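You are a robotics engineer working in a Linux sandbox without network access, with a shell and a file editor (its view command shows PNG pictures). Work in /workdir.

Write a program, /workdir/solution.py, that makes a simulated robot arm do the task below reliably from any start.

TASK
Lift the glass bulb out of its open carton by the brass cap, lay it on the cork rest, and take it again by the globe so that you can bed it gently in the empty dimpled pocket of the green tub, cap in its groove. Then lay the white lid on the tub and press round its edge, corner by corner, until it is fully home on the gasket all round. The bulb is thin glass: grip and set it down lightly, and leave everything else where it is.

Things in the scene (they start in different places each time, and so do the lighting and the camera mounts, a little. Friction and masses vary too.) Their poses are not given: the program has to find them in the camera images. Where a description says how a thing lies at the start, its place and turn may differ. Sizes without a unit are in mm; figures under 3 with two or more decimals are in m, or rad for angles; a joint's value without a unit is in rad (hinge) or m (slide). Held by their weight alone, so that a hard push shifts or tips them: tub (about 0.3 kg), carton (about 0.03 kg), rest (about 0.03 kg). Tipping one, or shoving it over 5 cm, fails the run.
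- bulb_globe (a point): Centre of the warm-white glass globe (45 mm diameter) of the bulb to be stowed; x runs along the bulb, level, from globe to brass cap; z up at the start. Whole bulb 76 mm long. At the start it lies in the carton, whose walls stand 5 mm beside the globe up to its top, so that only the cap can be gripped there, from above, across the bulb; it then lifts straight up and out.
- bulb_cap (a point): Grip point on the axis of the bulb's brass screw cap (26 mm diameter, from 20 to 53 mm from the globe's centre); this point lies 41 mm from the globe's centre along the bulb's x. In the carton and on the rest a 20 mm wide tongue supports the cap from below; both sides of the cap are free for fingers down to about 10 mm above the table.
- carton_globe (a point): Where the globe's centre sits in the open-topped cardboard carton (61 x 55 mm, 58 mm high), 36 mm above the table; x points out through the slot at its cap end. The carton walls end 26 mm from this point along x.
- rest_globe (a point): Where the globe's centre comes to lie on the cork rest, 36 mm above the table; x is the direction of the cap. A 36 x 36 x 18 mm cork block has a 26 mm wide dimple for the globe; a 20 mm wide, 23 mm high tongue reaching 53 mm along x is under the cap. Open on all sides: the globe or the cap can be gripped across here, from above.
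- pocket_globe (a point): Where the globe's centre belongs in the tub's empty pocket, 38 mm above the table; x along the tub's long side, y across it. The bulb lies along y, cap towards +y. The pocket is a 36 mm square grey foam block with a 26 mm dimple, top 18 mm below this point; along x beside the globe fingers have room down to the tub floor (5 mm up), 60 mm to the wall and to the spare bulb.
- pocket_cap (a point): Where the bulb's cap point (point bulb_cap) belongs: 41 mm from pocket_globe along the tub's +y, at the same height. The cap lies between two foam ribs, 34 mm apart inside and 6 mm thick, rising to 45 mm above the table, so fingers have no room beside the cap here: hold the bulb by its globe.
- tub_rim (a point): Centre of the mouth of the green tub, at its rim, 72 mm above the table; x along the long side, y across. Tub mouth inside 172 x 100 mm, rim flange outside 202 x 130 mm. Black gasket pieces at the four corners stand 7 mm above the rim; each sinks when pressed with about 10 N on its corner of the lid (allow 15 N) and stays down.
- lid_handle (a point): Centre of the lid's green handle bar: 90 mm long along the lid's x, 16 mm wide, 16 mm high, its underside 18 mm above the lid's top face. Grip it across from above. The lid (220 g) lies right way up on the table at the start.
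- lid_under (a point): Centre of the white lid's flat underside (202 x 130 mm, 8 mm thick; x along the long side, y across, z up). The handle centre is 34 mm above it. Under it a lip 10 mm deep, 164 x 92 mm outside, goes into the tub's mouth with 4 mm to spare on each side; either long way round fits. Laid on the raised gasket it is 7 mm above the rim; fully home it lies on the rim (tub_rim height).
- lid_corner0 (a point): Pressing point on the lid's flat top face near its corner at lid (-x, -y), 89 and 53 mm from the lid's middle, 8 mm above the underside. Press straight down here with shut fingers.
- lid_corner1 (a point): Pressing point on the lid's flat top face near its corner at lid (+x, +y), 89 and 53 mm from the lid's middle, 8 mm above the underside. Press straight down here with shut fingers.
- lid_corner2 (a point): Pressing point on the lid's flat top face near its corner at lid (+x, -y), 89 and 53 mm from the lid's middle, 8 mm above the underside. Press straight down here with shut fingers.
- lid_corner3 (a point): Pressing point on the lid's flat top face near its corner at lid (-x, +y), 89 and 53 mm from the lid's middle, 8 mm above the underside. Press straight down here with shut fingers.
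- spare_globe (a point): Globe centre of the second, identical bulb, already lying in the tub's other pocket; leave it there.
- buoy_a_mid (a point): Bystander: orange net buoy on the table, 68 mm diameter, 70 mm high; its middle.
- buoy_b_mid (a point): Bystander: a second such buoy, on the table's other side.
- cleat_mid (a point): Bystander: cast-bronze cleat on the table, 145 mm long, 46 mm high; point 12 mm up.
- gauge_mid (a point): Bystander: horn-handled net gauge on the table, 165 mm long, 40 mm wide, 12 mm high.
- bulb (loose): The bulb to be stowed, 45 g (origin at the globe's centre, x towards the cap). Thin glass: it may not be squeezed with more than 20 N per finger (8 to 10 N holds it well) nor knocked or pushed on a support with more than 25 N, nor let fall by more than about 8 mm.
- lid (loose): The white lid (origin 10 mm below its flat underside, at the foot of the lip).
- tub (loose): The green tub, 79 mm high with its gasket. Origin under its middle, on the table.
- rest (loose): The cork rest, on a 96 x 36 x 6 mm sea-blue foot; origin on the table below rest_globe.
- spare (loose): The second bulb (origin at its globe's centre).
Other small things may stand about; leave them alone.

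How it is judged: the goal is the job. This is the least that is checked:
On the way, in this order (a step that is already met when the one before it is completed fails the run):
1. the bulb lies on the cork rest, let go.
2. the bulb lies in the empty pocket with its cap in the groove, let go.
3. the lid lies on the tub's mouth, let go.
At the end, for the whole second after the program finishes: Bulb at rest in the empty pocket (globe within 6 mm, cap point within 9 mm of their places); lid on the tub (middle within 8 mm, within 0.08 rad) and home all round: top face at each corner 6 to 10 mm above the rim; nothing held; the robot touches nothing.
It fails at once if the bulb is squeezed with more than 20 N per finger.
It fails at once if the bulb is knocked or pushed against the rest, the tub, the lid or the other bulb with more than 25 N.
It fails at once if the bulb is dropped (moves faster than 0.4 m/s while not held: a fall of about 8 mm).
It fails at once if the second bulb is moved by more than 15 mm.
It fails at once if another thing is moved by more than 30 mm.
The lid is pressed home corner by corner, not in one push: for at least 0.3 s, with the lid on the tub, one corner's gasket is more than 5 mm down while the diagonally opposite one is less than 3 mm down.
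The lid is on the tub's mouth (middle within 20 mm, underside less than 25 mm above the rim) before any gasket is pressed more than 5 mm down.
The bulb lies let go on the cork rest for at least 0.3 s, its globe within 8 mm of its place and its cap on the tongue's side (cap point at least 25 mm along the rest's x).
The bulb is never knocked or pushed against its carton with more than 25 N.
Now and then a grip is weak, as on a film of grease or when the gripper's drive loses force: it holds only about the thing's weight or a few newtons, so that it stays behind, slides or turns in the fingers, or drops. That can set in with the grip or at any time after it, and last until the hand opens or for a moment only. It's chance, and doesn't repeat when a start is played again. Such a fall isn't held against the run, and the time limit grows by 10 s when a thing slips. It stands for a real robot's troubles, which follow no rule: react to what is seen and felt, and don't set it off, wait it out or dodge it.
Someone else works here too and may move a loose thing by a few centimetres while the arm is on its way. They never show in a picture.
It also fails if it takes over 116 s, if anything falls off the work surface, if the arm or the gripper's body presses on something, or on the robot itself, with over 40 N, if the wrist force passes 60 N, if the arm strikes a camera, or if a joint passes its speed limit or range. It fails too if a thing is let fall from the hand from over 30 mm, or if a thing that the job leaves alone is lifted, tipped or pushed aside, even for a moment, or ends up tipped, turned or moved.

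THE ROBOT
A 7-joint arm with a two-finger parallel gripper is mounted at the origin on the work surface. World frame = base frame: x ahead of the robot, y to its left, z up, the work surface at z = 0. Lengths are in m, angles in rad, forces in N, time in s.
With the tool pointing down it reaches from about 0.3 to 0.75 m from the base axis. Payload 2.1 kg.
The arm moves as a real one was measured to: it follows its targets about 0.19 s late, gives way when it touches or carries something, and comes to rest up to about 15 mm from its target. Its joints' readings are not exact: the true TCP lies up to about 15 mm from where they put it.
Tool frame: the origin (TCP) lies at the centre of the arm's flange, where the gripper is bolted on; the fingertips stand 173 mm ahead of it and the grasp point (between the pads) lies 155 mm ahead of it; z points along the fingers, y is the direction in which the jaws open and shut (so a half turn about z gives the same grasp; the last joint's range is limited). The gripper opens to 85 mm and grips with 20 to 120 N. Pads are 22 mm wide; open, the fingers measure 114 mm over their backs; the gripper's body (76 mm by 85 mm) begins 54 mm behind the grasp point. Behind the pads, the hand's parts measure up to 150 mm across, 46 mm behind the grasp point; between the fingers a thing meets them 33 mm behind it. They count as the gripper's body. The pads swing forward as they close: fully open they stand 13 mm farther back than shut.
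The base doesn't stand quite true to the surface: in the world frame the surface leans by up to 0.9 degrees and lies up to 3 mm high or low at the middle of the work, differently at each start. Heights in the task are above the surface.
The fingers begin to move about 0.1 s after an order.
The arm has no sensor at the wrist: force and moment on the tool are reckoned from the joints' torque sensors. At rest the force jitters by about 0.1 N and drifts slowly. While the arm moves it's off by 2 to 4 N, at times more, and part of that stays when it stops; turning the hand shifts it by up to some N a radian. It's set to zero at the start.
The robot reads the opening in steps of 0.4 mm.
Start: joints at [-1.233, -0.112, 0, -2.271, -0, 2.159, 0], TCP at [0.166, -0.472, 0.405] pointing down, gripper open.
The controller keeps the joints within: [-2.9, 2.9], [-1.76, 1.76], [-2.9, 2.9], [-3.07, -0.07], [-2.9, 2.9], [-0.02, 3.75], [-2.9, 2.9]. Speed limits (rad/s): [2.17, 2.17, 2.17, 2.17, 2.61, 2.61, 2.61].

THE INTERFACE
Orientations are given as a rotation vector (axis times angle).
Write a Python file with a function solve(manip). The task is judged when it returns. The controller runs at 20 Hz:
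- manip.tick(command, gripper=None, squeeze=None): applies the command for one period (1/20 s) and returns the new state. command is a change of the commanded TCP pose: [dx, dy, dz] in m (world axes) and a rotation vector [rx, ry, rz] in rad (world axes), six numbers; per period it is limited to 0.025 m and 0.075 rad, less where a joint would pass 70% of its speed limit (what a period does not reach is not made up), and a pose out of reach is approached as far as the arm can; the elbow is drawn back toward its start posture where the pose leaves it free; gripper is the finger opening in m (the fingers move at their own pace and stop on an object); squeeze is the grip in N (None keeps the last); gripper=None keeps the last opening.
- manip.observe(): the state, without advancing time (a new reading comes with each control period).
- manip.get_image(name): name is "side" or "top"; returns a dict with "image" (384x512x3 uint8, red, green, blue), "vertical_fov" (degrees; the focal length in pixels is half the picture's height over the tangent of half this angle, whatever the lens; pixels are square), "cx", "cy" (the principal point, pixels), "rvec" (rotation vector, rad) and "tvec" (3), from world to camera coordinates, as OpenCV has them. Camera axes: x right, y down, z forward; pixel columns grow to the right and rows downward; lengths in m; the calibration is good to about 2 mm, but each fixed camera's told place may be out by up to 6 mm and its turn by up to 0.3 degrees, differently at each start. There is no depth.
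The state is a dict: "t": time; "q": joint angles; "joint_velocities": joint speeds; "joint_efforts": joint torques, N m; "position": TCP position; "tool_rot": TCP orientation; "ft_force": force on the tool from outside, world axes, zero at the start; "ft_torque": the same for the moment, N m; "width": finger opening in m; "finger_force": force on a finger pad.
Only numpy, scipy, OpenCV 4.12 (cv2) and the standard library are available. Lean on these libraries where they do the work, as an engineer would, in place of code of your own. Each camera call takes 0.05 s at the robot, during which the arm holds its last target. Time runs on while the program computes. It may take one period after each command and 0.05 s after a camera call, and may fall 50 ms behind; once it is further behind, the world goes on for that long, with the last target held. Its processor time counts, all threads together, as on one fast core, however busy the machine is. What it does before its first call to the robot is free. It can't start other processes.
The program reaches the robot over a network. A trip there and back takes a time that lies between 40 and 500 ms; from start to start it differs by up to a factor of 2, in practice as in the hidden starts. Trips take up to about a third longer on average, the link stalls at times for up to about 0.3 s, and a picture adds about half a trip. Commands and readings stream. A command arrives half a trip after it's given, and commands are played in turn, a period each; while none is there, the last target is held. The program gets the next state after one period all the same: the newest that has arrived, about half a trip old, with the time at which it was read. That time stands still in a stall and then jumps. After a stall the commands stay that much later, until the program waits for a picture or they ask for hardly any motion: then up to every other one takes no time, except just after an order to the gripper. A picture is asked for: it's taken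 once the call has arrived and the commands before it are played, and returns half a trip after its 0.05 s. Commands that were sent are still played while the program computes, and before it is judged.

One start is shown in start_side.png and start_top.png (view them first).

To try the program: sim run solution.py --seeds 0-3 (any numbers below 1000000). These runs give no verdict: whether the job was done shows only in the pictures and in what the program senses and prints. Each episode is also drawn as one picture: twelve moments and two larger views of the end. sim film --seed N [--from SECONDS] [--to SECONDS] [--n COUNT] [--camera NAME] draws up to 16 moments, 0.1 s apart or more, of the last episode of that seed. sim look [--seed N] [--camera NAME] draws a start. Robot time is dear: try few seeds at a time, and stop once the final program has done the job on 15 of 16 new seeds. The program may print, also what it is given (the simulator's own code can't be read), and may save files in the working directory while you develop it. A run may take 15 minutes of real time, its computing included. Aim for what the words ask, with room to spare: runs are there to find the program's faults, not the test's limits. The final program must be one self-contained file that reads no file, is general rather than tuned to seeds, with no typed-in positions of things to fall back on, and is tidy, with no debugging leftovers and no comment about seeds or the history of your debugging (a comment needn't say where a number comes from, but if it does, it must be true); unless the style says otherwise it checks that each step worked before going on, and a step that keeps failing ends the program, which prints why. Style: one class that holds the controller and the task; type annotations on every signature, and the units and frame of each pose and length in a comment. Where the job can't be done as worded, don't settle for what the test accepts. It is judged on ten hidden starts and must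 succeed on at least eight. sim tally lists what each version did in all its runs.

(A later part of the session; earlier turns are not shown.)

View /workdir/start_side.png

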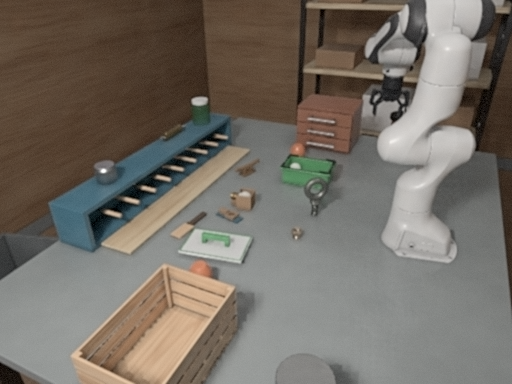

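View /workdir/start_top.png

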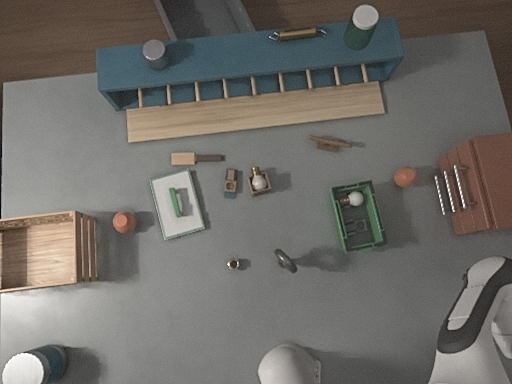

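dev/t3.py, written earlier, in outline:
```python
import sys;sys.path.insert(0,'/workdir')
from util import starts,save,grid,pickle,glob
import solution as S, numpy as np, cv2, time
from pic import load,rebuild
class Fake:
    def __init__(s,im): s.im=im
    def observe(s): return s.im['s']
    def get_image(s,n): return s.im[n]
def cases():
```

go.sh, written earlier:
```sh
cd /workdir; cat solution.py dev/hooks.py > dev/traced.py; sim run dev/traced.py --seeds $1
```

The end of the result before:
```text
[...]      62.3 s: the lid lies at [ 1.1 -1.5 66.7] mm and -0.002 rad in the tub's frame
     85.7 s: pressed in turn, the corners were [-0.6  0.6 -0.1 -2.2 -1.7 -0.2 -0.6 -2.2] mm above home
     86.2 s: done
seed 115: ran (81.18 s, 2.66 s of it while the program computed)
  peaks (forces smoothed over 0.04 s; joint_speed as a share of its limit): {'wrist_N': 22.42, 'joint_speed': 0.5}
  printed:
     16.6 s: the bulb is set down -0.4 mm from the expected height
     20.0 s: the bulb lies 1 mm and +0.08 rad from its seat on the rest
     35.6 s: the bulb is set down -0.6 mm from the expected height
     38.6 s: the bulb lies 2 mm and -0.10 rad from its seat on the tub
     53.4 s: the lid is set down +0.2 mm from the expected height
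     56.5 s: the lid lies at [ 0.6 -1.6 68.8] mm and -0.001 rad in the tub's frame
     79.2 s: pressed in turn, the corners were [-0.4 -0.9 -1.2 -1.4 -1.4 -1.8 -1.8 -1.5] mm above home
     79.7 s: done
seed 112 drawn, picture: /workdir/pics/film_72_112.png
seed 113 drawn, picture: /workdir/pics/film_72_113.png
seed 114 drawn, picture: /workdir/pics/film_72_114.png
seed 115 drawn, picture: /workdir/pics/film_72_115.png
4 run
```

```bash
cd /workdir && sim run solution.py --seeds 116-119
```

```text
seed 116: ran (84.67 s, 3.37 s of it while the program computed)
  peaks (forces smoothed over 0.04 s; joint_speed as a share of its limit): {'wrist_N': 22.28, 'joint_speed': 0.6}
  printed:
     18.4 s: the bulb is set down -0.8 mm from the expected height
     21.7 s: the bulb lies 0 mm and -0.00 rad from its seat on the rest
     36.8 s: the bulb is set down +2.5 mm from the expected height
     40.6 s: the bulb lies 1 mm and -0.03 rad from its seat on the tub
     57.1 s: the lid is set down +0.1 mm from the expected height
     60.2 s: the lid lies at [ 0.3  0.2 69.2] mm and +0.005 rad in the tub's frame
     82.7 s: pressed in turn, the corners were [ 1.2  1.3  0.5 -0.2 -0.1  0.2  0.  -0.2] mm above home
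     83.2 s: done
seed 117: ran (98.9 s, 3.31 s of it while the program computed)
  peaks (forces smoothed over 0.04 s; joint_speed as a share of its limit): {'wrist_N': 20.99, 'joint_speed': 0.65}; upsets: ['rest was moved 29 mm at 4.4 s']
  printed:
     20.7 s: on a second look the rest is 30 mm from where it was
     27.5 s: the bulb is set down -0.2 mm from the expected height
     31.6 s: the bulb lies 1 mm and +0.09 rad from its seat on the rest
     49.5 s: the bulb is set down +0.5 mm from the expected height
     53.4 s: the bulb lies 2 mm and -0.05 rad from its seat on the tub
     70.0 s: the lid is set down -1.0 mm from the expected height
     73.6 s: the lid lies at [-0.1  2.  67.7] mm and +0.005 rad in the tub's frame
     96.8 s: pressed in turn, the corners were [-1.5 -2.  -2.3 -2.5 -2.8 -3.  -2.8 -2.5] mm above home
     97.3 s: done
seed 118: ran (88.38 s, 3.82 s of it while the program computed)
  peaks (forces smoothed over 0.04 s; joint_speed as a share of its limit): {'wrist_N': 22.15, 'joint_speed': 0.54}; upsets: ['rest was moved 15 mm at 3.5 s']
  printed:
     17.5 s: on a second look the rest is 14 mm from where it was
     23.8 s: the bulb is set down -0.6 mm from the expected height
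     27.1 s: the bulb lies 1 mm and +0.03 rad from its seat on the rest
     42.5 s: the bulb is set down -0.3 mm from the expected height
     45.5 s: the bulb lies 2 mm and -0.01 rad from its seat on the tub
     60.5 s: the lid is set down +0.2 mm from the expected height
     63.7 s: the lid lies at [ 0.3 -0.6 69. ] mm and +0.006 rad in the tub's frame
     86.2 s: pressed in turn, the corners were [-0.1 -0.2 -0.5 -1.2 -1.2 -1.  -0.9 -1.2] mm above home
     86.8 s: done
seed 119: ran (88.42 s, 3.09 s of it while the program computed)
  peaks (forces smoothed over 0.04 s; joint_speed as a share of its limit): {'wrist_N': 23.07, 'joint_speed': 0.58}; upsets: ['rest was moved 27 mm at 6.3 s']
  printed:
     17.2 s: on a second look the rest is 26 mm from where it was
     23.7 s: the bulb is set down -0.3 mm from the expected height
     27.0 s: the bulb lies 2 mm and +0.12 rad from its seat on the rest
     42.4 s: the bulb is set down -0.1 mm from the expected height
     45.8 s: the bulb lies 3 mm and +0.00 rad from its seat on the tub
     59.9 s: the lid is set down -0.5 mm from the expected height
     63.1 s: the lid lies at [-0.3  1.2 68.4] mm and +0.003 rad in the tub's frame
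     86.4 s: pressed in turn, the corners were [ 0.3 -0.4 -0.9 -1.1 -1.1 -1.4 -1.4 -1.1] mm above home
     86.9 s: done
seed 116 drawn, picture: /workdir/pics/film_76_116.png
seed 117 drawn, picture: /workdir/pics/film_76_117.png
seed 118 drawn, picture: /workdir/pics/film_76_118.png
seed 119 drawn, picture: /workdir/pics/film_76_119.png
4 run
```

```bash
cd /workdir && sim run solution.py --seeds 120-123
```

```text
seed 120: ran (86.68 s, 2.81 s of it while the program computed)
  peaks (forces smoothed over 0.04 s; joint_speed as a share of its limit): {'wrist_N': 22.31, 'joint_speed': 0.55}
  printed:
     18.8 s: the bulb is set down +0.1 mm from the expected height
     22.4 s: the bulb lies 2 mm and +0.12 rad from its seat on the rest
     39.0 s: the bulb is set down +0.4 mm from the expected height
     42.5 s: the bulb lies 2 mm and -0.08 rad from its seat on the tub
     57.9 s: the lid is set down +0.2 mm from the expected height
     61.3 s: the lid lies at [ 1.1  0.4 69.1] mm and +0.006 rad in the tub's frame
     84.6 s: pressed in turn, the corners were [ 0.6 -1.4 -1.8 -0.7 -0.8 -2.4 -2.3 -0.7] mm above home
     85.1 s: done
seed 121: stopped at 116.01 s: out of time (116.01 s, 2.96 s of it while the program computed)
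  peaks (forces smoothed over 0.04 s; joint_speed as a share of its limit): {'wrist_N': 52.42, 'joint_speed': 0.66}; upsets: ['rest was moved 15 mm at 6.6 s']
  printed:
     17.7 s: on a second look the rest is 16 mm from where it was
     23.9 s: the bulb is set down +1.0 mm from the expected height
     27.3 s: the bulb lies 1 mm and +0.03 rad from its seat on the rest
     43.1 s: the bulb is set down -0.2 mm from the expected height
     46.6 s: the bulb lies 2 mm and -0.02 rad from its seat on the tub
     62.6 s: the lid is set down +1.0 mm from the expected height
     66.0 s: the lid lies at [-0.4 -0.1 69.9] mm and +0.007 rad in the tub's frame
    110.9 s: pressed in turn, the corners were [ -2.1   4.1 -16.4  -5.9 -40.1  -7.2 -26.9 -11.3 -33.7 -39.6 -29.2 -23.6
      -2.3 -26.7 -29.1 -18.8] mm above home
    111.4 s: the lid does not go home
seed 122: ran (89.22 s, 2.17 s of it while the program computed)
  peaks (forces smoothed over 0.04 s; joint_speed as a share of its limit): {'wrist_N': 22.81, 'joint_speed': 0.57}; upsets: ['rest was moved 25 mm at 8.2 s']
  printed:
     17.0 s: on a second look the rest is 25 mm from where it was
     23.1 s: the bulb is set down -0.5 mm from the expected height
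     26.5 s: the bulb lies 1 mm and +0.10 rad from its seat on the rest
     42.1 s: the bulb is set down +1.5 mm from the expected height
     45.6 s: the bulb lies 2 mm and -0.02 rad from its seat on the tub
     61.1 s: the lid is set down -0.0 mm from the expected height
     64.5 s: the lid lies at [-0.6  2.1 68.6] mm and +0.006 rad in the tub's frame
     87.2 s: pressed in turn, the corners were [ 1.4  0.9 -0.2 -0.5  0.1 -0.1 -0.7 -0.5] mm above home
     87.7 s: done
seed 123: ran (90.19 s, 3.54 s of it while the program computed)
  peaks (forces smoothed over 0.04 s; joint_speed as a share of its limit): {'wrist_N': 22.26, 'joint_speed': 0.57}; upsets: ['rest was moved 18 mm at 3.5 s']
  printed:
     18.0 s: on a second look the rest is 19 mm from where it was
     24.2 s: the bulb is set down -0.1 mm from the expected height
     27.7 s: the bulb lies 1 mm and +0.08 rad from its seat on the rest
     43.5 s: the bulb is set down -0.4 mm from the expected height
     46.7 s: the bulb lies 2 mm and -0.06 rad from its seat on the tub
     61.6 s: the lid is set down +0.9 mm from the expected height
     65.0 s: the lid lies at [ 1.4 -0.7 69.4] mm and -0.002 rad in the tub's frame
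     88.1 s: pressed in turn, the corners were [ 1.1 -0.  -0.2 -0.1  0.  -0.8 -0.8 -0.1] mm above home
     88.7 s: done
seed 120 drawn, picture: /workdir/pics/film_80_120.png
seed 121 drawn, picture: /workdir/pics/film_80_121.png
seed 122 drawn, picture: /workdir/pics/film_80_122.png
seed 123 drawn, picture: /workdir/pics/film_80_123.png
4 run
```

View /workdir/pics/film_80_121.png

```bash
cd /workdir && sim film --seed 121 --from 66 --to 81 --n 16 --camera side; sim film --seed 121 --from 66 --to 81 --n 16 --camera top; sim tally | tail -2
```

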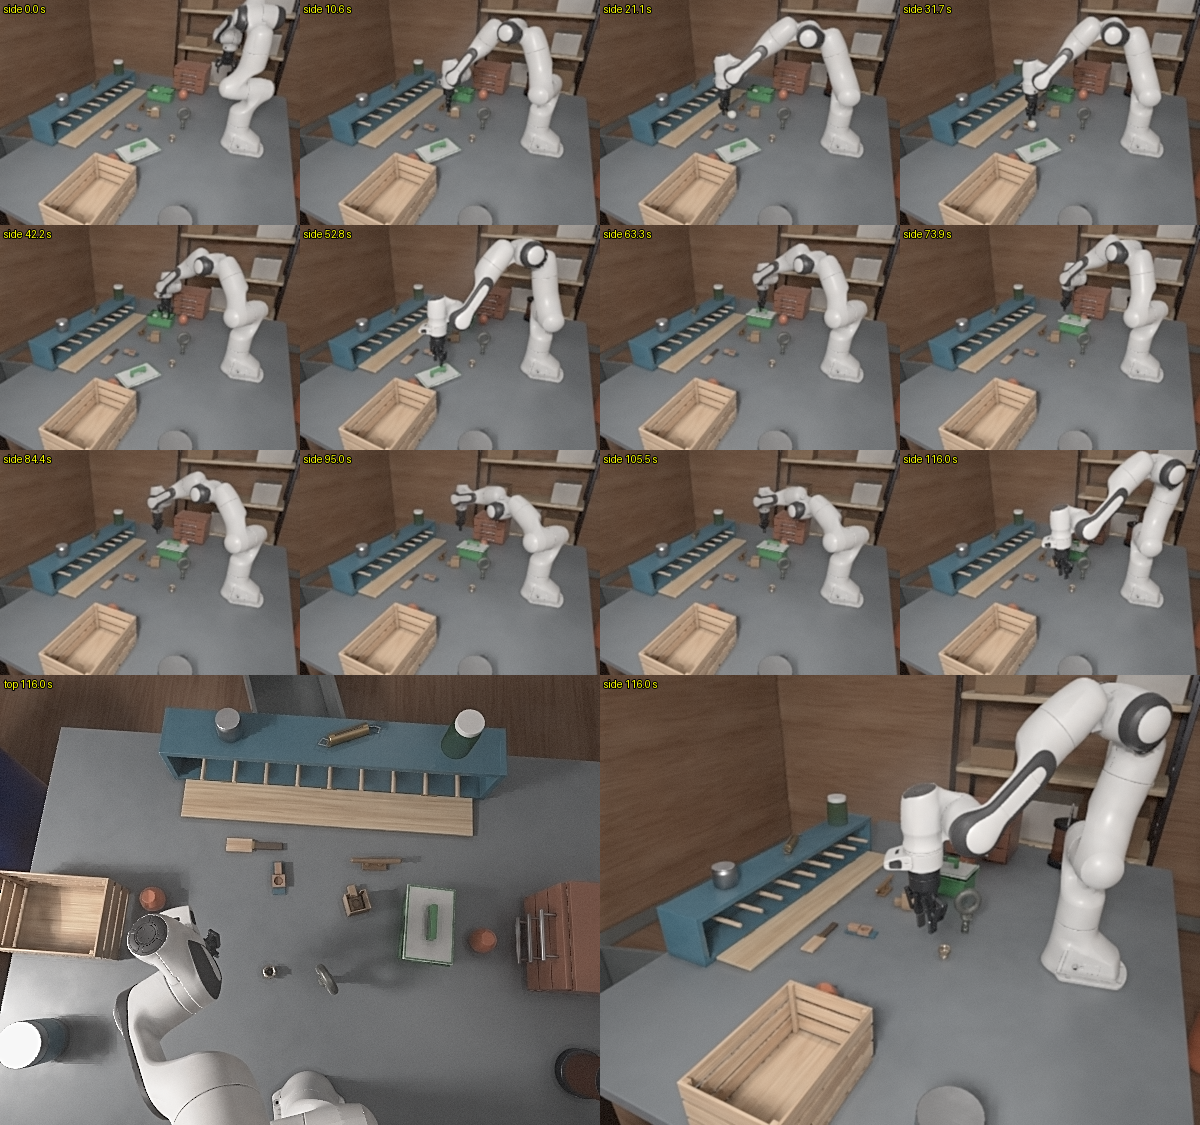

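```text
picture: /workdir/pics/part_2_121.png
picture: /workdir/pics/part_3_121.png
version 18, dev/traced.py: 1 runs, on seeds 106; peak wrist force 2 N, highest fall 0 mm, largest shift of a thing to be left alone 0 mm
version 19, solution.py as it stands: 16 runs, on seeds 108-123; peak wrist force 52 N, highest fall 1 mm, largest shift of a thing to be left alone 153 mm
```

View /workdir/pics/part_2_121.png

View /workdir/pics/part_3_121.png

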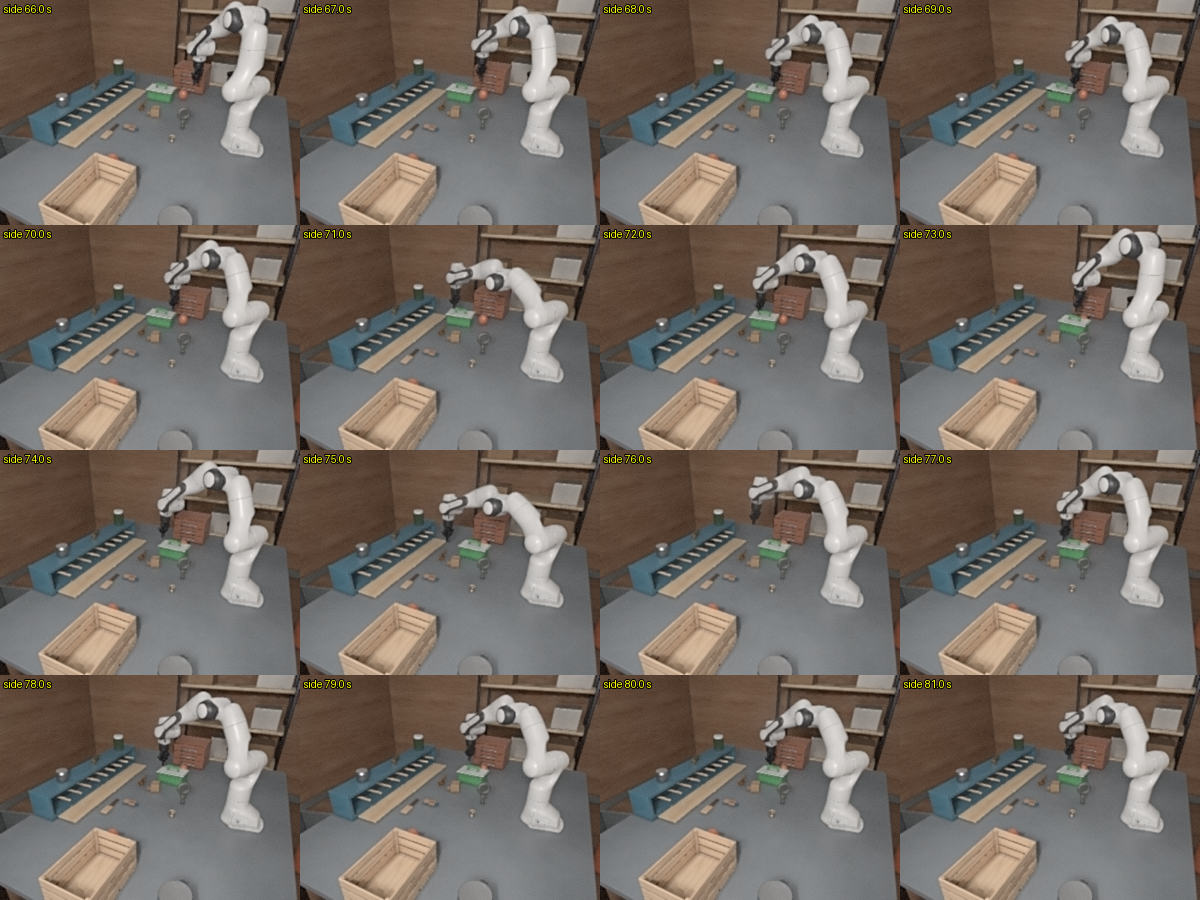

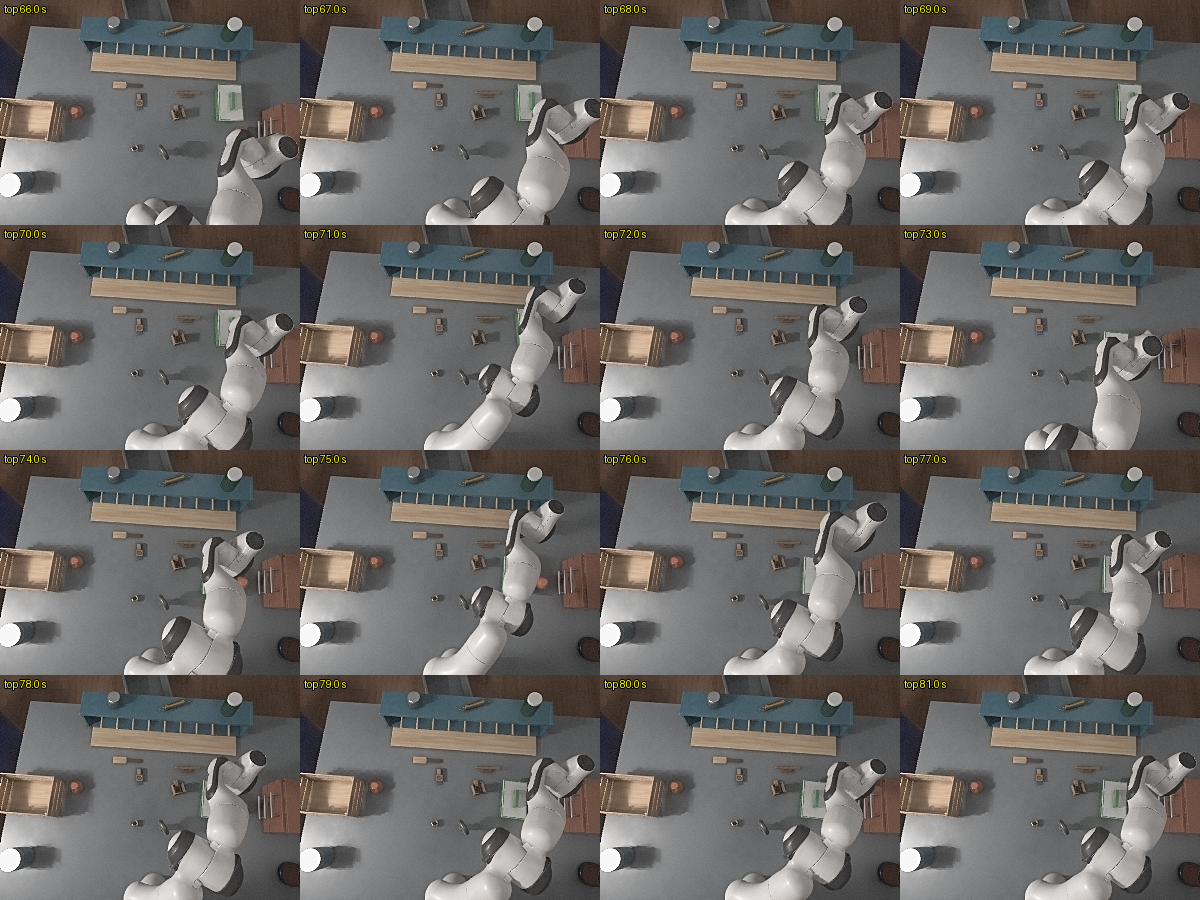

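```bash
cd /workdir && cat dev/hooks.py dev/show.py; bash dev/go.sh 121 "'stop':84"
```

```text

import pickle as _pk, time as _tm, traceback as _tb, sys as _sys
_L=dict(ticks=[],pics=[],ev=[])
class _M:
    def __init__(s,m): s.m=m; s.b=None; s.n=s.k=0; s.was=None
    def observe(s): return s.m.observe()
    def get_image(s,n):
        r=s.m.get_image(n); _L['pics'].append(dict(name=n,shot=r,s=s.m.observe(),i=len(_L['ticks']))); return r
    def tick(s,c,g=None,q=None):
        b=s.b; n='%d'%(abs(_L['pics'][0]['shot']['rvec'][0])*1e5%1e4)
        if b.held and not s.was: s.n+=1; s.k=0
        s.was=b.held; s.k+=1
        for nth,at,dur,extra in _INJECT.get(n,()):
            if s.n==nth and at<=s.k*.05<at+dur and b.held: g=g+extra
        r=s.m.tick(c,g,q)
        if r['t']>_INJECT.get('stop',1e9) or s.n>_INJECT.get('grips',99): raise KeyError('stop')
        f=_sys._getframe(2); names=[]
        while f and len(names)<3: names.append(f.f_code.co_name); f=f.f_back
        _L['ticks'].append(dict(s=r,c=c,g=g,aim=b.aim.copy(),trim=b.trim.copy(),est=b.estimate.copy(),push=b.push,fn='<'.join(names),held=b.held)); return r
_K={}
def _keep(n):
    f=globals()[n]
    def g(*a): _K[n]=f(*a); return _K[n]
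    globals()[n]=g
_keep('bulb_evidence');_keep('search_table');_keep('search_bulb')
def _wrap(name,fmt):
    old=getattr(BulbPacker,name)
    def new(self,*a,**k):
        snap=dict(est=self.estimate.copy(),cov=self.covariance.copy(),anchors=dict(self.anchors),held=self.held,npics=len(_L['pics']),state=self.state,plates={c:p.plate.copy() for c,p in self.pictures.items()} if name=='check_held_bulb' or name=='sight' and self.held==a[0] else None)
        r=old(self,*a,**k); _L['ev'].append((self.state['t'],name,fmt(self,a,r),snap)); return r
    setattr(BulbPacker,name,new)
_wrap('sight',lambda b,a,r:(a[0],a[1],r and '%.2f mv%.1f sh%.2f'%(r.explained,r.moved,r.shown),r and r.pose))
_wrap('check_held_bulb',lambda b,a,r:('bulb','side','%.0f %.0f #%d'%(_K['bulb_evidence'][0],_K['bulb_evidence'].max(),_K['bulb_evidence'].argmax()),b.where('bulb')))
_wrap('say',lambda b,a,r:(str(a[0]),))
_wrap('spot',lambda b,a,r:(a[0],(r[:3,3]*1e3).round(),'%.2f score %.2f'%(heading(r),_K['search_bulb' if a[0]=='bulb' else 'search_table'][0])))
_wrap('learn',lambda b,a,r:(r,))
def solve(manip):
    m=_M(manip); b=BulbPacker(m); m.b=b
    try: b.run()
    except Exception: print(_tb.format_exc()[-700:])
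    finally:
        _L['end']=dict(est=b.estimate,anchors=b.anchors,cov=b.covariance,delay=b.delay)
        n='%d'%(abs(_L['pics'][0]['shot']['rvec'][0])*1e5%1e4); print('log',n)
        _pk.dump(_L,open('/workdir/dev/logs/%s.pkl'%n,'wb'))
import sys;sys.path.insert(0,'/workdir')
import solution as S, numpy as np, pickle, cv2
from util import plot,save,grid
np.set_printoptions(precision=1,suppress=True,linewidth=220)
L=pickle.load(open('/workdir/dev/logs/%s.pkl'%sys.argv[1],'rb'));T=L['ticks']
b=S.BulbPacker.__new__(S.BulbPacker)
def reached(k): b.estimate=k['est'];return S.pose_aim(b.tool(k['s']['q']))
if len(sys.argv)>3:
    for i,k in enumerate(T):
        if float(sys.argv[2])<=k['s']['t']<=float(sys.argv[3]) and i%(int(sys.argv[4]) if len(sys.argv)>4 else 1)==0: print('%.2f'%k['s']['t'],k['fn'][:22].ljust(22),k['aim'][:3]*1e3,(reached(k)-k['aim'])*1e3,k['s']['ft_force'],'w%.1f f%.1f p%.0f'%(k['s']['width']*1e3,k['s']['finger_force'],k['push']))
else:
    ev=[(t,n+' '+' '.join(map(str,v[:3]))) for t,n,v,_ in L['ev'] if n!='learn' or not v[0]]
    for i,k in enumerate(T):
        if i+1==len(T) or T[i+1]['fn']!=k['fn']: ev.append((k['s']['t']-.001,'   '+k['fn']+' %s e%s w%.1f f%.1f'%(k['aim'][:3]*1e3,(reached(k)-k['aim'])[[0,1,2,5]]*1e3,k['s']['width']*1e3,k['s']['finger_force'])))
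    for t,s in sorted(ev,key=lambda e:e[0]): print('%.1f'%t,s)
    print(L['end']['delay'],L['end']['est'][:22]*1e3)
seed 121: ran (85.54 s, 2.12 s of it while the program computed)
  peaks (forces smoothed over 0.04 s; joint_speed as a share of its limit): {'wrist_N': 32.67, 'joint_speed': 0.62}; upsets: ['rest was moved 15 mm at 6.4 s']
  printed:
     17.5 s: on a second look the rest is 16 mm from where it was
     23.6 s: the bulb is set down +1.0 mm from the expected height
     27.1 s: the bulb lies 1 mm and +0.09 rad from its seat on the rest
     42.9 s: the bulb is set down -0.5 mm from the expected height
     46.4 s: the bulb lies 2 mm and -0.02 rad from its seat on the tub
     62.1 s: the lid is set down +0.9 mm from the expected height
     65.4 s: the lid lies at [-0.2 -0.2 69.9] mm and +0.007 rad in the tub's frame
    .append(self.press_corner(corner))
                       ~~~~~~~~~~~~~~~~~^^^^^^^^
      File "/workdir/dev/traced.py", line 1338, in press_corner
        self.tick(above + share * (home - above), UNTRIMMED)
        ~~~~~~~~~^^^^^^^^^^^^^^^^^^^^^^^^^^^^^^^^^^^^^^^^^^^
      File "/workdir/dev/traced.py", line 987, in tick
        self.state = self.manip.tick(command, self.opening, self.squeeze)
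                     ~~~~~~~~~~~~~~~^^^^^^^^^^^^^^^^^^^^^^^^^^^^^^^^^^^^^
      File "/workdir/dev/traced.py", line 1439, in tick
        if r['t']>_INJECT.get('stop',1e9) or s.n>_INJECT.get('grips',99): raise KeyError('stop')
                                                                          ^^^^^^^^^^^^^^^^^^^^^^
    KeyError: 'stop'
    
    log 7777
seed 121 drawn, picture: /workdir/pics/film_81_121.png
1 run
```

```bash
cd /workdir/dev && OMP_NUM_THREADS=1 python show.py 7777 65 78 3; cat > t11.py <<'E'
from t3 import *
L=load('7777')
for i,k in enumerate(L['ticks']):
    if 60<k['s']['t']<78 and i%5==0: print('%.2f'%k['s']['t'],np.array(k['s']['q']),np.array(k['c'])*1e3,k['aim'][5].round(2))
E
OMP_NUM_THREADS=1 python t11.py
```

```text
65.61 move<press_corner<pres [ 340.3 -394.7  159.8] [-0.1  0.3  2.3  0.5 -2.2  2.4] [ 1.6 -1.7 -0.1] w39.9 f0.0 p0
65.76 move<press_corner<pres [ 355.2 -399.3  159.8] [-14.9   5.    2.3   0.4  -2.2   2.5] [ 1.6 -1.6 -0. ] w39.9 f0.0 p0
65.91 move<press_corner<pres [ 391.8 -409.   159.8] [-50.   14.4   2.3  -0.2  -2.7   3.2] [-0.2 -1.4 -0.4] w23.1 f0.0 p0
66.05 move<press_corner<pres [ 438.6 -417.8  159.8] [-81.   18.8   3.4  -4.3  -6.3   4.8] [-3.1 -0.4  0.4] w1.8 f0.0 p0
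66.21 move<press_corner<pres [ 482.9 -422.9  159.8] [-85.   14.    6.   -5.3  -9.4   5.4] [-1.9 -3.   2. ] w0.0 f0.0 p0
66.35 move<press_corner<pres [ 507.6 -424.4  159.8] [-65.5   7.2   6.9  -3.6  -9.8   5.2] [-0.2 -1.4  0.1] w0.0 f0.0 p0
66.51 move<press_corner<pres [ 511.8 -424.6  159.8] [-24.6   2.8   4.8  -0.8  -7.2   4.8] [ 0.6 -2.   1. ] w0.0 f0.0 p0
66.66 move<press_corner<pres [ 511.8 -424.6  152.4] [-1.2  1.9  7.9 -0.2 -2.7  5.2] [ 1.7 -2.1  1.7] w0.0 f0.0 p0
66.81 move<press_corner<pres [ 511.8 -424.6  125.3] [ 2.2  1.7 31.3  0.6  0.3  5.1] [ 1.1 -2.5  0.7] w0.0 f0.0 p0
66.95 move<press_corner<pres [ 511.8 -424.6  110.2] [ 1.7  1.2 40.3  0.2  0.2  4.1] [ 2.1 -3.1  2.8] w0.0 f0.0 p0
67.11 press_corner<press_lid [ 511.8 -424.6  107.6] [ 0.9  0.4 16.1 -2.6 -2.4  2.8] [ 1.  -3.1  1.2] w0.0 f0.0 p0
67.25 press_corner<press_lid [ 511.8 -424.6  104.1] [-0.2  0.2  0.6 -2.5  0.3  1.9] [-0.4 -2.1  0.1] w0.0 f0.0 p0
67.41 press_corner<press_lid [ 511.8 -424.6  100.5] [-0.6  0.4  1.3 -1.7  2.6  1.8] [-0.1 -1.7  1.6] w0.0 f0.0 p3
67.56 press_corner<press_lid [ 511.8 -424.6   96.9] [-0.3  0.2  4.7 -2.3  1.3  1.8] [-0.1 -1.2  1.7] w0.0 f0.0 p8
67.70 press_corner<press_lid [ 511.8 -424.6   93.4] [-0.9  0.6  4.4 -1.6  3.4  1.9] [-0.4 -1.5  2.3] w0.0 f0.0 p13
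67.86 wait<press_corner<pres [ 511.8 -424.6   91. ] [-1.6  0.9  2.1 -0.7  5.8  1.7] [-1.8 -0.1 13.5] w0.0 f5.9 p16
68.01 wait<press_corner<pres [ 511.8 -424.6   91. ] [-1.8  1.   1.1 -0.8  5.8  1.6] [-1.5 -1.  15.7] w-0.0 f6.8 p16
68.16 wait<press_corner<pres [ 511.8 -424.6   91. ] [-1.9  0.6 -2.3 -1.4  4.9  1.2] [-2.8  0.  20. ] w-0.0 f8.7 p16
68.31 wait<press_corner<pres [ 511.8 -424.6   91. ] [-1.9  0.7 -2.3 -1.4  4.9  1.2] [-2.7 -0.2 20.7] w-0.0 f9.3 p16
68.46 wait<press_corner<pres [ 511.8 -424.6   91. ] [-1.9  0.7 -2.3 -1.4  4.9  1.2] [-2.8 -0.2 20.7] w-0.0 f9.3 p16
68.60 press_corner<press_lid [ 511.8 -424.6   95.8] [-1.9  0.7 -7.  -1.4  4.9  1.2] [-2.7 -0.  20.7] w-0.0 f9.3 p8
68.76 press_corner<press_lid [ 511.8 -424.6  102.9] [ -1.9   0.7 -14.1  -1.3   4.8   1.1] [-2.9 -0.  20.5] w-0.0 f9.4 p0
68.91 press_corner<press_lid [ 511.8 -424.6  110. ] [ -1.6   0.5 -20.   -1.6   3.8   1.1] [-0.2 -2.2  2.8] w-0.0 f0.8 p0
69.06 move<press_corner<pres [ 515.7 -424.9  110. ] [ -4.6   0.4 -13.8  -1.    4.    1.4] [-0.7 -1.5 -1.3] w0.0 f0.0 p0
69.20 move<press_corner<pres [ 539.1 -426.6  110. ] [-26.4   1.1  -3.7  -2.1   0.2   1.5] [ 0.2 -0.8 -0.4] w0.0 f0.0 p0
69.36 move<press_corner<pres [ 582.4 -427.7  110. ] [-64.6   2.   -0.7  -2.   -3.2   2.9] [-2.4 -1.8 -1.3] w0.0 f0.0 p0
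69.50 move<press_corner<pres [ 630.5 -425.9  110. ] [-91.5  -0.1   1.1   0.8  -5.2   3.6] [-2.9 -2.   0.3] w0.0 f0.0 p0
69.66 move<press_corner<pres [ 670.  -422.1  110. ] [-88.7  -4.2   3.1   3.1  -7.3   3.9] [ 0.1 -2.2 -1.5] w0.0 f0.0 p0
69.80 move<press_corner<pres [ 686.5 -419.9  110. ] [-69.6  -2.6  -0.7   6.9   1.2   3.8] [ 0.1 -1.7  0.8] w0.0 f0.0 p0
69.96 press_corner<press_lid [ 687.8 -419.7  108.8] [-41.4   3.1 -12.5  10.4  14.5   2. ] [-0.1 -2.  -2.4] w0.0 f0.2 p0
70.11 press_corner<press_lid [ 687.8 -419.7  105.2] [-16.7  -0.1  -6.2  -2.5 -16.5   0.8] [ 1.9 -2.3 -0.1] w0.0 f0.0 p0
70.26 press_corner<press_lid [ 687.8 -419.7  101.7] [-16.5  -0.4  -6.1  -6.2 -15.9   3.1] [ 0.5 -2.3  0.9] w0.0 f0.0 p2
70.41 press_corner<press_lid [ 687.8 -419.7   98.1] [-18.8  -0.1  -2.7 -15.2 -40.    3.7] [ 1.3 -3.3  1.7] w-0.0 f0.5 p6
70.56 press_corner<press_lid [ 687.8 -419.7   94.6] [-21.2   7.1   2.1 -20.3 -82.6  24.3] [ 2.2 -2.9 -1.6] w-0.0 f0.0 p11
70.71 press_corner<press_lid [ 687.8 -419.7   91. ] [ -35.5   10.6   17.3  -29.6 -117.7   18.6] [ 2.8 -1.3  0.4] w0.0 f0.0 p16
70.86 wait<press_corner<pres [ 687.8 -419.7   91. ] [ -63.7   16.1   28.6  -15.8 -134.3   -1.9] [ 1.8 -2.1  1.8] w0.0 f0.0 p16
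71.01 wait<press_corner<pres [ 687.8 -419.7   91. ] [-106.1   30.2   26.4   -5.9  -92.1  -15.1] [ 2.7 -1.7  1.8] w-0.0 f0.8 p16
71.16 wait<press_corner<pres [ 687.8 -419.7   91. ] [-131.    40.3   25.   -11.   -96.   -29.4] [ 3.5 -6.7  4. ] w-0.0 f1.0 p16
71.31 wait<press_corner<pres [ 687.8 -419.7   91. ] [-147.2   62.4   15.7   -8.  -106.7   -8. ] [ 2.8 -5.3  1.6] w-0.0 f0.6 p16
71.46 press_corner<press_lid [ 687.8 -419.7   93.4] [-179.9   80.7    0.    17.7  -63.1    4.2] [ 4.2 -4.3  5.5] w-0.0 f3.1 p12
71.61 press_corner<press_lid [ 687.8 -419.7  100.5] [-198.4   96.    -4.7   98.2  -76.9  -23.9] [ 3.7 -0.6  0.8] w0.0 f0.0 p0
71.76 press_corner<press_lid [ 687.8 -419.7  107.6] [-237.5   95.   -14.2  112.6  -63.1  -23. ] [ 2.7 -3.9  0.5] w0.0 f0.0 p0
71.91 move<press_corner<pres [ 687.8 -417.9  110. ] [-261.3  104.8  -19.6  115.1  -40.7  -14.6] [-0.8 -2.4 -1.7] w0.0 f0.0 p0
72.06 move<press_corner<pres [ 688.4 -395.5  110. ] [-272.9   92.4  -12.    99.8  -47.8   -3.5] [ 3.  -3.2  2.1] w0.0 f0.0 p0
72.21 move<press_corner<pres [ 687.6 -352.2  110. ] [-287.1   71.3  -10.1  115.5  -44.2    6.6] [-0.  -2.9  1.5] w0.0 f0.0 p0
72.35 move<press_corner<pres [ 685.4 -321.5  110. ] [-290.4   62.7  -11.6  127.4  -60.7   24.2] [ 2.3 -1.5 -0.5] w0.0 f0.0 p0
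72.50 move<press_corner<pres [ 684.9 -315.8  110. ] [-308.7   67.4  -11.8  128.4  -61.8   59.3] [ 1.2 -2.5 -0.9] w0.0 f0.0 p0
72.66 press_corner<press_lid [ 684.9 -315.8  106.4] [-326.1   81.1   -4.3  145.7  -52.1   66. ] [ 0.5 -4.2  0.6] w0.0 f0.0 p0
72.81 press_corner<press_lid [ 684.9 -315.8  102.9] [-339.1   97.9    8.6  215.   -52.6   71.9] [ 0.8 -3.9 -1.5] w0.0 f0.0 p0
72.95 press_corner<press_lid [ 684.9 -315.8   99.3] [-349.8  114.4   26.2  289.5  -70.7   79.8] [ 0.4 -6.2  1.1] w0.0 f0.0 p5
73.11 press_corner<press_lid [ 684.9 -315.8   95.8] [-358.2  137.2   40.   301.8 -123.6  126.8] [ 0.3 -4.2  0.6] w0.0 f0.0 p10
73.26 press_corner<press_lid [ 684.9 -315.8   92.2] [-366.1  150.1   52.6  256.9 -137.1  194.7] [-0.8 -1.9 -1.8] w0.0 f0.0 p14
73.41 wait<press_corner<pres [ 684.9 -315.8   91. ] [-359.6  157.5   79.3  187.8 -155.7  224.4] [ 0.3 -4.  -0.3] w0.0 f0.0 p16
73.56 wait<press_corner<pres [ 684.9 -315.8   91. ] [-355.4  166.    90.4  147.3 -163.   232.8] [-1.6 -2.3  0.9] w0.0 f0.0 p16
73.70 wait<press_corner<pres [ 684.9 -315.8   91. ] [-349.   163.    88.8  129.  -159.1  223.1] [-1.8 -1.   1.3] w0.0 f0.0 p16
73.86 wait<press_corner<pres [ 684.9 -315.8   91. ] [-334.2  153.4   84.5  118.7 -149.3  207.8] [-0.2 -0.7  0.9] w0.0 f0.0 p16
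74.00 wait<press_corner<pres [ 684.9 -315.8   91. ] [-316.3  143.9   79.9  114.5 -136.   194.3] [-0.4 -1.4  1.6] w0.0 f0.0 p16
74.16 press_corner<press_lid [ 684.9 -315.8   98.1] [-295.4  133.5   66.8  111.1 -119.4  179.4] [-0.6 -1.3  1.7] w0.0 f0.0 p4
74.30 press_corner<press_lid [ 684.9 -315.8  105.2] [-276.8  124.6   54.2  108.  -105.   166.1] [-1.6 -1.9 -0.1] w0.0 f0.0 p0
74.46 move<press_corner<pres [ 684.8 -315.8  110. ] [-255.5  114.9   44.4  102.3  -92.3  151.6] [-0.6 -2.4  0.1] w0.0 f0.0 p0
74.60 move<press_corner<pres [ 675.4 -317.1  110. ] [-225.9  107.5   41.2   94.2  -87.5  138.8] [-0.1 -0.1 -0.2] w0.0 f0.0 p0
74.76 move<press_corner<pres [ 643.  -320.5  110. ] [-170.5  101.5   38.6   84.2  -86.2  124.5] [0.2 0.1 0.4] w0.0 f0.0 p0
74.90 move<press_corner<pres [ 595.8 -323.2  110. ] [-104.8   95.7   36.5   77.9  -78.1  109.9] [0.3 0.5 1.5] w0.0 f0.0 p0
75.06 move<press_corner<pres [ 549.3 -323.1  110. ] [-36.6  82.9  34.9  69.4 -67.2  88. ] [-2.2 -1.8  0.2] w0.0 f0.0 p0
75.21 move<press_corner<pres [ 518.  -321.4  110. ] [ 17.2  62.2  32.6  55.1 -51.9  55.4] [-1.9 -0.7  0.3] w0.0 f0.0 p0
75.36 move<press_corner<pres [ 509.1 -320.6  110. ] [ 46.6  30.4  26.6  29.1 -22.1   2.9] [ 0.3  1.6 -0. ] w0.0 f0.0 p0
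75.51 press_corner<press_lid [ 509.  -320.6  107.6] [ 54.7  -9.4  18.    1.   28.5 -60.3] [ 1.4 -0.5  2.5] w-0.0 f1.2 p0
75.66 press_corner<press_lid [ 509.  -320.6  104.1] [ 59.9 -26.6  18.5  -8.5  51.2 -81.2] [-2.1  0.7  8. ] w-0.0 f4.1 p0
75.81 press_corner<press_lid [ 509.  -320.6  100.5] [ 64.2 -31.   21.9 -12.6  48.8 -89.6] [-4.7 -0.  10. ] w-0.0 f4.7 p3
75.96 press_corner<press_lid [ 509.  -320.6   96.9] [ 65.  -31.4  25.3 -13.7  47.9 -99.7] [-6.  -0.2 12.5] w-0.0 f5.9 p8
76.10 press_corner<press_lid [ 509.  -320.6   93.4] [  64.9  -31.3   28.5  -14.3   48.4 -102.5] [-7.2  0.6 18.9] w-0.0 f8.7 p13
76.25 wait<press_corner<pres [ 509.  -320.6   91. ] [  64.9  -31.3   30.6  -14.6   48.9 -103.4] [-8.5  1.7 25.7] w-0.0 f11.9 p16
76.41 wait<press_corner<pres [ 509.  -320.6   91. ] [  64.2  -31.2   28.9  -14.6   52.5 -104. ] [-9.   1.6 30.2] w-0.0 f14.1 p16
76.56 wait<press_corner<pres [ 509.  -320.6   91. ] [  64.1  -31.3   27.3  -14.5   58.  -104.3] [-9.2  1.7 32. ] w-0.0 f15.3 p16
76.71 wait<press_corner<pres [ 509.  -320.6   91. ] [  64.2  -31.3   27.   -14.2   61.  -104.2] [-8.9  1.6 32.3] w-0.0 f15.3 p16
76.85 wait<press_corner<pres [ 509.  -320.6   91. ] [  64.2  -31.3   27.   -14.4   61.5 -104.2] [-8.9  1.8 32.2] w-0.0 f15.3 p16
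77.01 press_corner<press_lid [ 509.  -320.6   95.8] [  64.2  -31.3   22.3  -14.7   61.7 -104.1] [-8.8  1.9 32.2] w-0.0 f15.3 p8
77.16 press_corner<press_lid [ 509.  -320.6  102.9] [  64.2  -31.3   15.1  -15.    61.7 -104. ] [-8.8  1.6 32.3] w-0.0 f15.3 p0
77.31 press_corner<press_lid [ 509.  -320.6  110. ] [  64.4  -31.3    9.1  -14.7   73.8 -103.5] [-3.2 -1.2 11. ] w-0.0 f6.3 p0
77.45 move<press_corner<pres [ 509.6 -326.3  110. ] [  64.   -25.8    9.7  -15.3   84.  -102.8] [-2.8 -1.2  4.6] w-0.0 f3.5 p0
77.61 move<press_corner<pres [ 512.1 -356.8  110. ] [  61.9    4.6    9.8  -15.5   86.6 -102.5] [-0.3 -2.   3.7] w0.0 f2.1 p0
77.76 move<press_corner<pres [ 512.8 -400.2  110. ] [ 61.3  44.8  10.3 -17.   83.2 -95.1] [-0.1  3.3  0.3] w-0.0 f1.9 p0
77.90 move<press_corner<pres [ 511.9 -422.8  110. ] [ 64.6  42.   12.8 -22.5  77.1 -90.7] [0.9 3.2 0.7] w-0.0 f1.9 p0
60.25 [-0.44  0.63 -0.14 -1.54  0.07  2.17 -0.62] [-0.08 -0.04  0.22  1.49  2.21 -0.12] 0.03
60.50 [-0.45  0.63 -0.13 -1.53  0.06  2.17 -0.61] [-0.03 -0.03  0.06  0.01  0.02 -0.01] 0.03
60.75 [-0.46  0.63 -0.12 -1.53  0.05  2.17 -0.61] [-0.35  0.22  0.29 -5.89 -9.75  0.48] 0.03
61.00 [-0.47  0.63 -0.11 -1.53  0.05  2.16 -0.6 ] [-0.4   0.23 -0.81  0.14  0.07  0.05] 0.03
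61.25 [-0.48  0.64 -0.1  -1.53  0.04  2.17 -0.6 ] [ 0.   -0.01 -0.7   0.02 -0.02  0.02] 0.03
61.51 [-0.48  0.64 -0.09 -1.53  0.04  2.17 -0.6 ] [-0.    0.   -0.7   0.02 -0.03  0.03] 0.03
61.76 [-0.49  0.65 -0.08 -1.53  0.03  2.18 -0.6 ] [-0.    0.   -0.7   0.02 -0.03  0.03] 0.03
62.00 [-0.49  0.65 -0.08 -1.53  0.03  2.18 -0.59] [-0.    0.   -0.7   0.02 -0.02  0.03] 0.03
62.25 [-0.5   0.65 -0.07 -1.53  0.03  2.19 -0.59] [ 0.61 -0.38 -7.66  2.02  3.22  0.09] 0.03
62.50 [-0.5   0.65 -0.07 -1.53  0.02  2.19 -0.59] [-0.   -0.   -0.01 -0.1  -0.13  0.  ] 0.03
62.76 [-0.5   0.65 -0.07 -1.53  0.02  2.19 -0.59] [-0.46  0.28  6.31 -1.03 -1.43 -0.16] 0.03
63.01 [-0.51  0.65 -0.06 -1.53  0.02  2.19 -0.59] [ 0.4  -0.29  6.08  0.74  1.84 -0.47] 0.03
63.25 [-0.51  0.62 -0.06 -1.51  0.01  2.14 -0.58] [-0.76  0.5   0.07 -0.62 -1.21  0.16] 0.03
63.51 [-0.51  0.58 -0.06 -1.49  0.01  2.08 -0.58] [-15.01  -2.22   0.32  14.04  -9.26 -10.86] 0.01
63.76 [-0.52  0.56 -0.06 -1.53  0.01  2.1  -0.58] [-13.36  -1.84  -0.15  -1.18  -2.41 -17.07] -0.07
64.01 [-0.59  0.44 -0.07 -1.73  0.01  2.18 -0.58] [-14.6    0.16   0.28  -7.13   5.5  -17.16] -0.16
64.25 [-0.65  0.29 -0.1  -1.96  0.01  2.26 -0.58] [ -6.69  -0.09  -0.55  -0.81   0.11 -10.24] -0.25
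64.51 [-0.69  0.14 -0.14 -2.17 -0.    2.33 -0.58] [2.19 0.37 0.16 0.66 0.35 3.38] -0.28
64.76 [-0.72  0.06 -0.15 -2.27 -0.01  2.35 -0.58] [ 0.13 -0.16 -0.32  0.09  0.25 -0.01] -0.28
65.71 [-0.72  0.06 -0.13 -2.28 -0.01  2.35 -0.57] [11.77 -3.23 -1.41  7.89 -8.21 -3.3 ] -0.28
65.96 [-0.73  0.07 -0.13 -2.26 -0.01  2.35 -0.57] [15.73 -3.02  0.58 -0.12 -0.45 -0.93] -0.28
66.21 [-0.72  0.18 -0.08 -2.1  -0.01  2.31 -0.52] [ 7.86 -0.02  1.05 -5.45  5.15  1.06] -0.28
66.46 [-0.69  0.36 -0.04 -1.84 -0.    2.22 -0.44] [-1.42  1.08 -0.57 -0.25 -0.44  0.78] -0.28
66.71 [-0.66  0.46 -0.04 -1.7  -0.    2.18 -0.41] [ -0.01  -0.   -12.85   1.98  -0.82   0.81] -0.28
66.95 [-0.66  0.47 -0.04 -1.7  -0.    2.19 -0.41] [-0.43  0.26  3.13 -2.56  1.28  0.32] -0.28
67.21 [-0.66  0.53 -0.04 -1.73 -0.    2.28 -0.41] [-0.    0.   -1.18  0.04 -0.04  0.05] -0.28
67.46 [-0.66  0.54 -0.04 -1.73 -0.    2.28 -0.41] [-0.36  0.32 -4.41  2.37  2.7   0.02] -0.28
67.70 [-0.66  0.55 -0.04 -1.73 -0.    2.29 -0.41] [-0.45  0.39 -4.38  2.35  2.65  0.02] -0.28
67.95 [-0.66  0.55 -0.04 -1.74 -0.    2.3  -0.41] [-0.01  0.    0.01  0.01 -0.01  0.  ] -0.28
68.21 [-0.66  0.56 -0.04 -1.74 -0.    2.31 -0.41] [-0.    0.    0.01  0.01 -0.01  0.  ] -0.28
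68.46 [-0.66  0.56 -0.04 -1.74 -0.    2.31 -0.41] [-0.    0.    0.01  0.01 -0.01  0.  ] -0.28
68.71 [-0.66  0.56 -0.04 -1.74 -0.    2.31 -0.41] [ 1.01 -0.91 10.55 -6.04 -6.83 -0.08] -0.28
68.96 [-0.66  0.56 -0.04 -1.74 -0.    2.3  -0.41] [  2.49  -1.43 -11.3    3.65   3.97   0.19] -0.28
69.20 [-0.66  0.54 -0.04 -1.73 -0.    2.28 -0.41] [15.79 -1.55 -0.92 -1.72 -1.43 -0.79] -0.28
69.45 [-0.66  0.57 -0.03 -1.67 -0.01  2.25 -0.39] [12.11  0.82 -0.16 -1.64 -2.47 -1.12] -0.28
69.71 [-0.61  0.73 -0.01 -1.37 -0.01  2.12 -0.34] [ 6.57  3.48  0.1  -4.56 -9.44 -2.89] -0.28
69.96 [-0.57  0.94 -0.01 -1.05 -0.01  1.98 -0.28] [-21.94   4.58   7.14 -16.99  14.44  35.83] -0.28
70.21 [-0.55  1.03 -0.01 -0.89 -0.02  1.95 -0.27] [ -9.55  10.86 -18.02  25.81 -17.58  64.87] -0.28
70.45 [-0.55  0.95 -0.01 -1.05 -0.02  2.06 -0.27] [-10.42  -1.71   3.07  31.67 -26.16  17.79] -0.28
70.71 [-0.56  0.78  0.   -1.33 -0.02  2.25 -0.28] [-15.33   6.77  -1.58 -24.21  -2.74 -38.08] -0.28
70.96 [-0.6   0.6   0.01 -1.62 -0.    2.32 -0.3 ] [ -9.11  16.63 -12.54 -19.2  -10.3   49.15] -0.28
71.21 [-0.6   0.47  0.   -1.85  0.    2.42 -0.29] [ -6.96   7.26  -1.91  37.28  -4.51 -21.2 ] -0.28
71.46 [-0.61  0.38  0.02 -2.03  0.02  2.48 -0.34] [ 0.75  1.45 -2.29  1.3   7.64 -1.89] -0.28
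71.71 [-0.69  0.29  0.05 -2.18  0.16  2.5  -0.48] [ -5.24   2.46   1.97  -4.84  12.87 -32.16] -0.28
71.95 [-0.71  0.21  0.05 -2.29  0.15  2.51 -0.5 ] [  0.97   9.47  -2.79 -26.24 -35.12   6.05] -0.28
72.21 [-0.71  0.11  0.06 -2.42  0.17  2.52 -0.52] [ -0.45   5.31   3.23  -8.64 -16.1    2.65] -0.28
72.46 [-0.69  0.03  0.07 -2.53  0.23  2.56 -0.6 ] [-8.71 -8.3   3.87 46.38  0.6  35.42] -0.28
72.70 [-0.69 -0.06  0.06 -2.61  0.28  2.53 -0.65] [ -0.43   2.87  -6.68 -41.46  -4.57 -17.02] -0.28
72.95 [-0.68 -0.17  0.01 -2.66  0.41  2.39 -0.79] [  7.59   0.78  16.5  -61.76 -32.13  18.36] -0.28
73.21 [-0.65 -0.32  0.01 -2.78  0.44  2.39 -0.87] [ 7.15 -2.77 -1.65 -1.56  3.68 -5.04] -0.28
73.46 [-0.64 -0.48  0.1  -2.81  0.37  2.37 -0.78] [ 7.1  -2.85 -1.67 -1.49  3.83 -5.07] -0.28
73.70 [-0.63 -0.48  0.13 -2.81  0.34  2.4  -0.71] [ 7.1  -2.85 -1.66 -1.48  3.85 -5.06] -0.28
73.96 [-0.63 -0.35  0.14 -2.72  0.31  2.44 -0.65] [ 7.1  -2.85 -1.65 -1.48  3.86 -5.06] -0.28
74.21 [-0.63 -0.2   0.14 -2.6   0.25  2.46 -0.58] [ 7.03 -2.8  -0.61 -1.54  3.9  -4.87] -0.28
74.46 [-0.63 -0.08  0.14 -2.48  0.2   2.46 -0.51] [ 6.89 -2.58 -0.57 -2.3   4.58 -5.47] -0.28
74.70 [-0.62  0.03  0.14 -2.37  0.14  2.46 -0.43] [ 8.34 -4.55 -1.05 -3.41  4.11 -8.56] -0.28
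74.96 [-0.59  0.14  0.13 -2.23  0.09  2.43 -0.36] [  9.65  -9.94  -3.09  -8.81  10.95 -18.2 ] -0.28
75.21 [-0.57  0.27  0.1  -2.06  0.03  2.37 -0.27] [-1.23 -0.81  0.42  2.84  5.34  0.22] -0.28
75.46 [-0.54  0.46  0.03 -1.79 -0.04  2.24 -0.17] [  0.72  -1.65  -8.47 -15.79 -23.89   0.73] -0.28
75.70 [-0.54  0.56 -0.   -1.64 -0.05  2.15 -0.15] [-0.    0.01 -1.19  0.04 -0.01  0.05] -0.28
75.96 [-0.54  0.57 -0.   -1.62 -0.05  2.15 -0.13] [ 0.    0.01 -4.4   2.71  3.65 -0.13] -0.28
76.21 [-0.54  0.57 -0.   -1.62 -0.05  2.15 -0.13] [-0.1   0.08 -4.41  2.71  3.63 -0.15] -0.28
76.46 [-0.54  0.57 -0.01 -1.62 -0.05  2.15 -0.13] [-0. -0.  0. -0.  0. -0.] -0.28
76.71 [-0.54  0.58 -0.01 -1.61 -0.05  2.14 -0.13] [ 0.  0.  0.  0. -0. -0.] -0.28
76.96 [-0.54  0.58 -0.01 -1.61 -0.05  2.14 -0.13] [ 2.5  -1.73 23.81 10.19 18.79 -1.02] -0.28
77.21 [-0.54  0.58 -0.01 -1.6  -0.05  2.14 -0.13] [-0.02  0.02  2.4   0.18 -0.02 -0.1 ] -0.28
77.45 [-0.53  0.6  -0.01 -1.57 -0.05  2.1  -0.13] [ 11.95 -11.47   2.59   0.85  -0.21  -4.08] -0.28
77.71 [-0.53  0.6  -0.01 -1.57 -0.05  2.1  -0.13] [  0.56 -11.56  -1.05  -0.49   0.18   2.27] -0.28
77.96 [-0.57  0.67 -0.03 -1.43 -0.05  2.05 -0.19] [-1.2   1.68  0.15 -1.94 -2.85 -0.53] -0.28
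```

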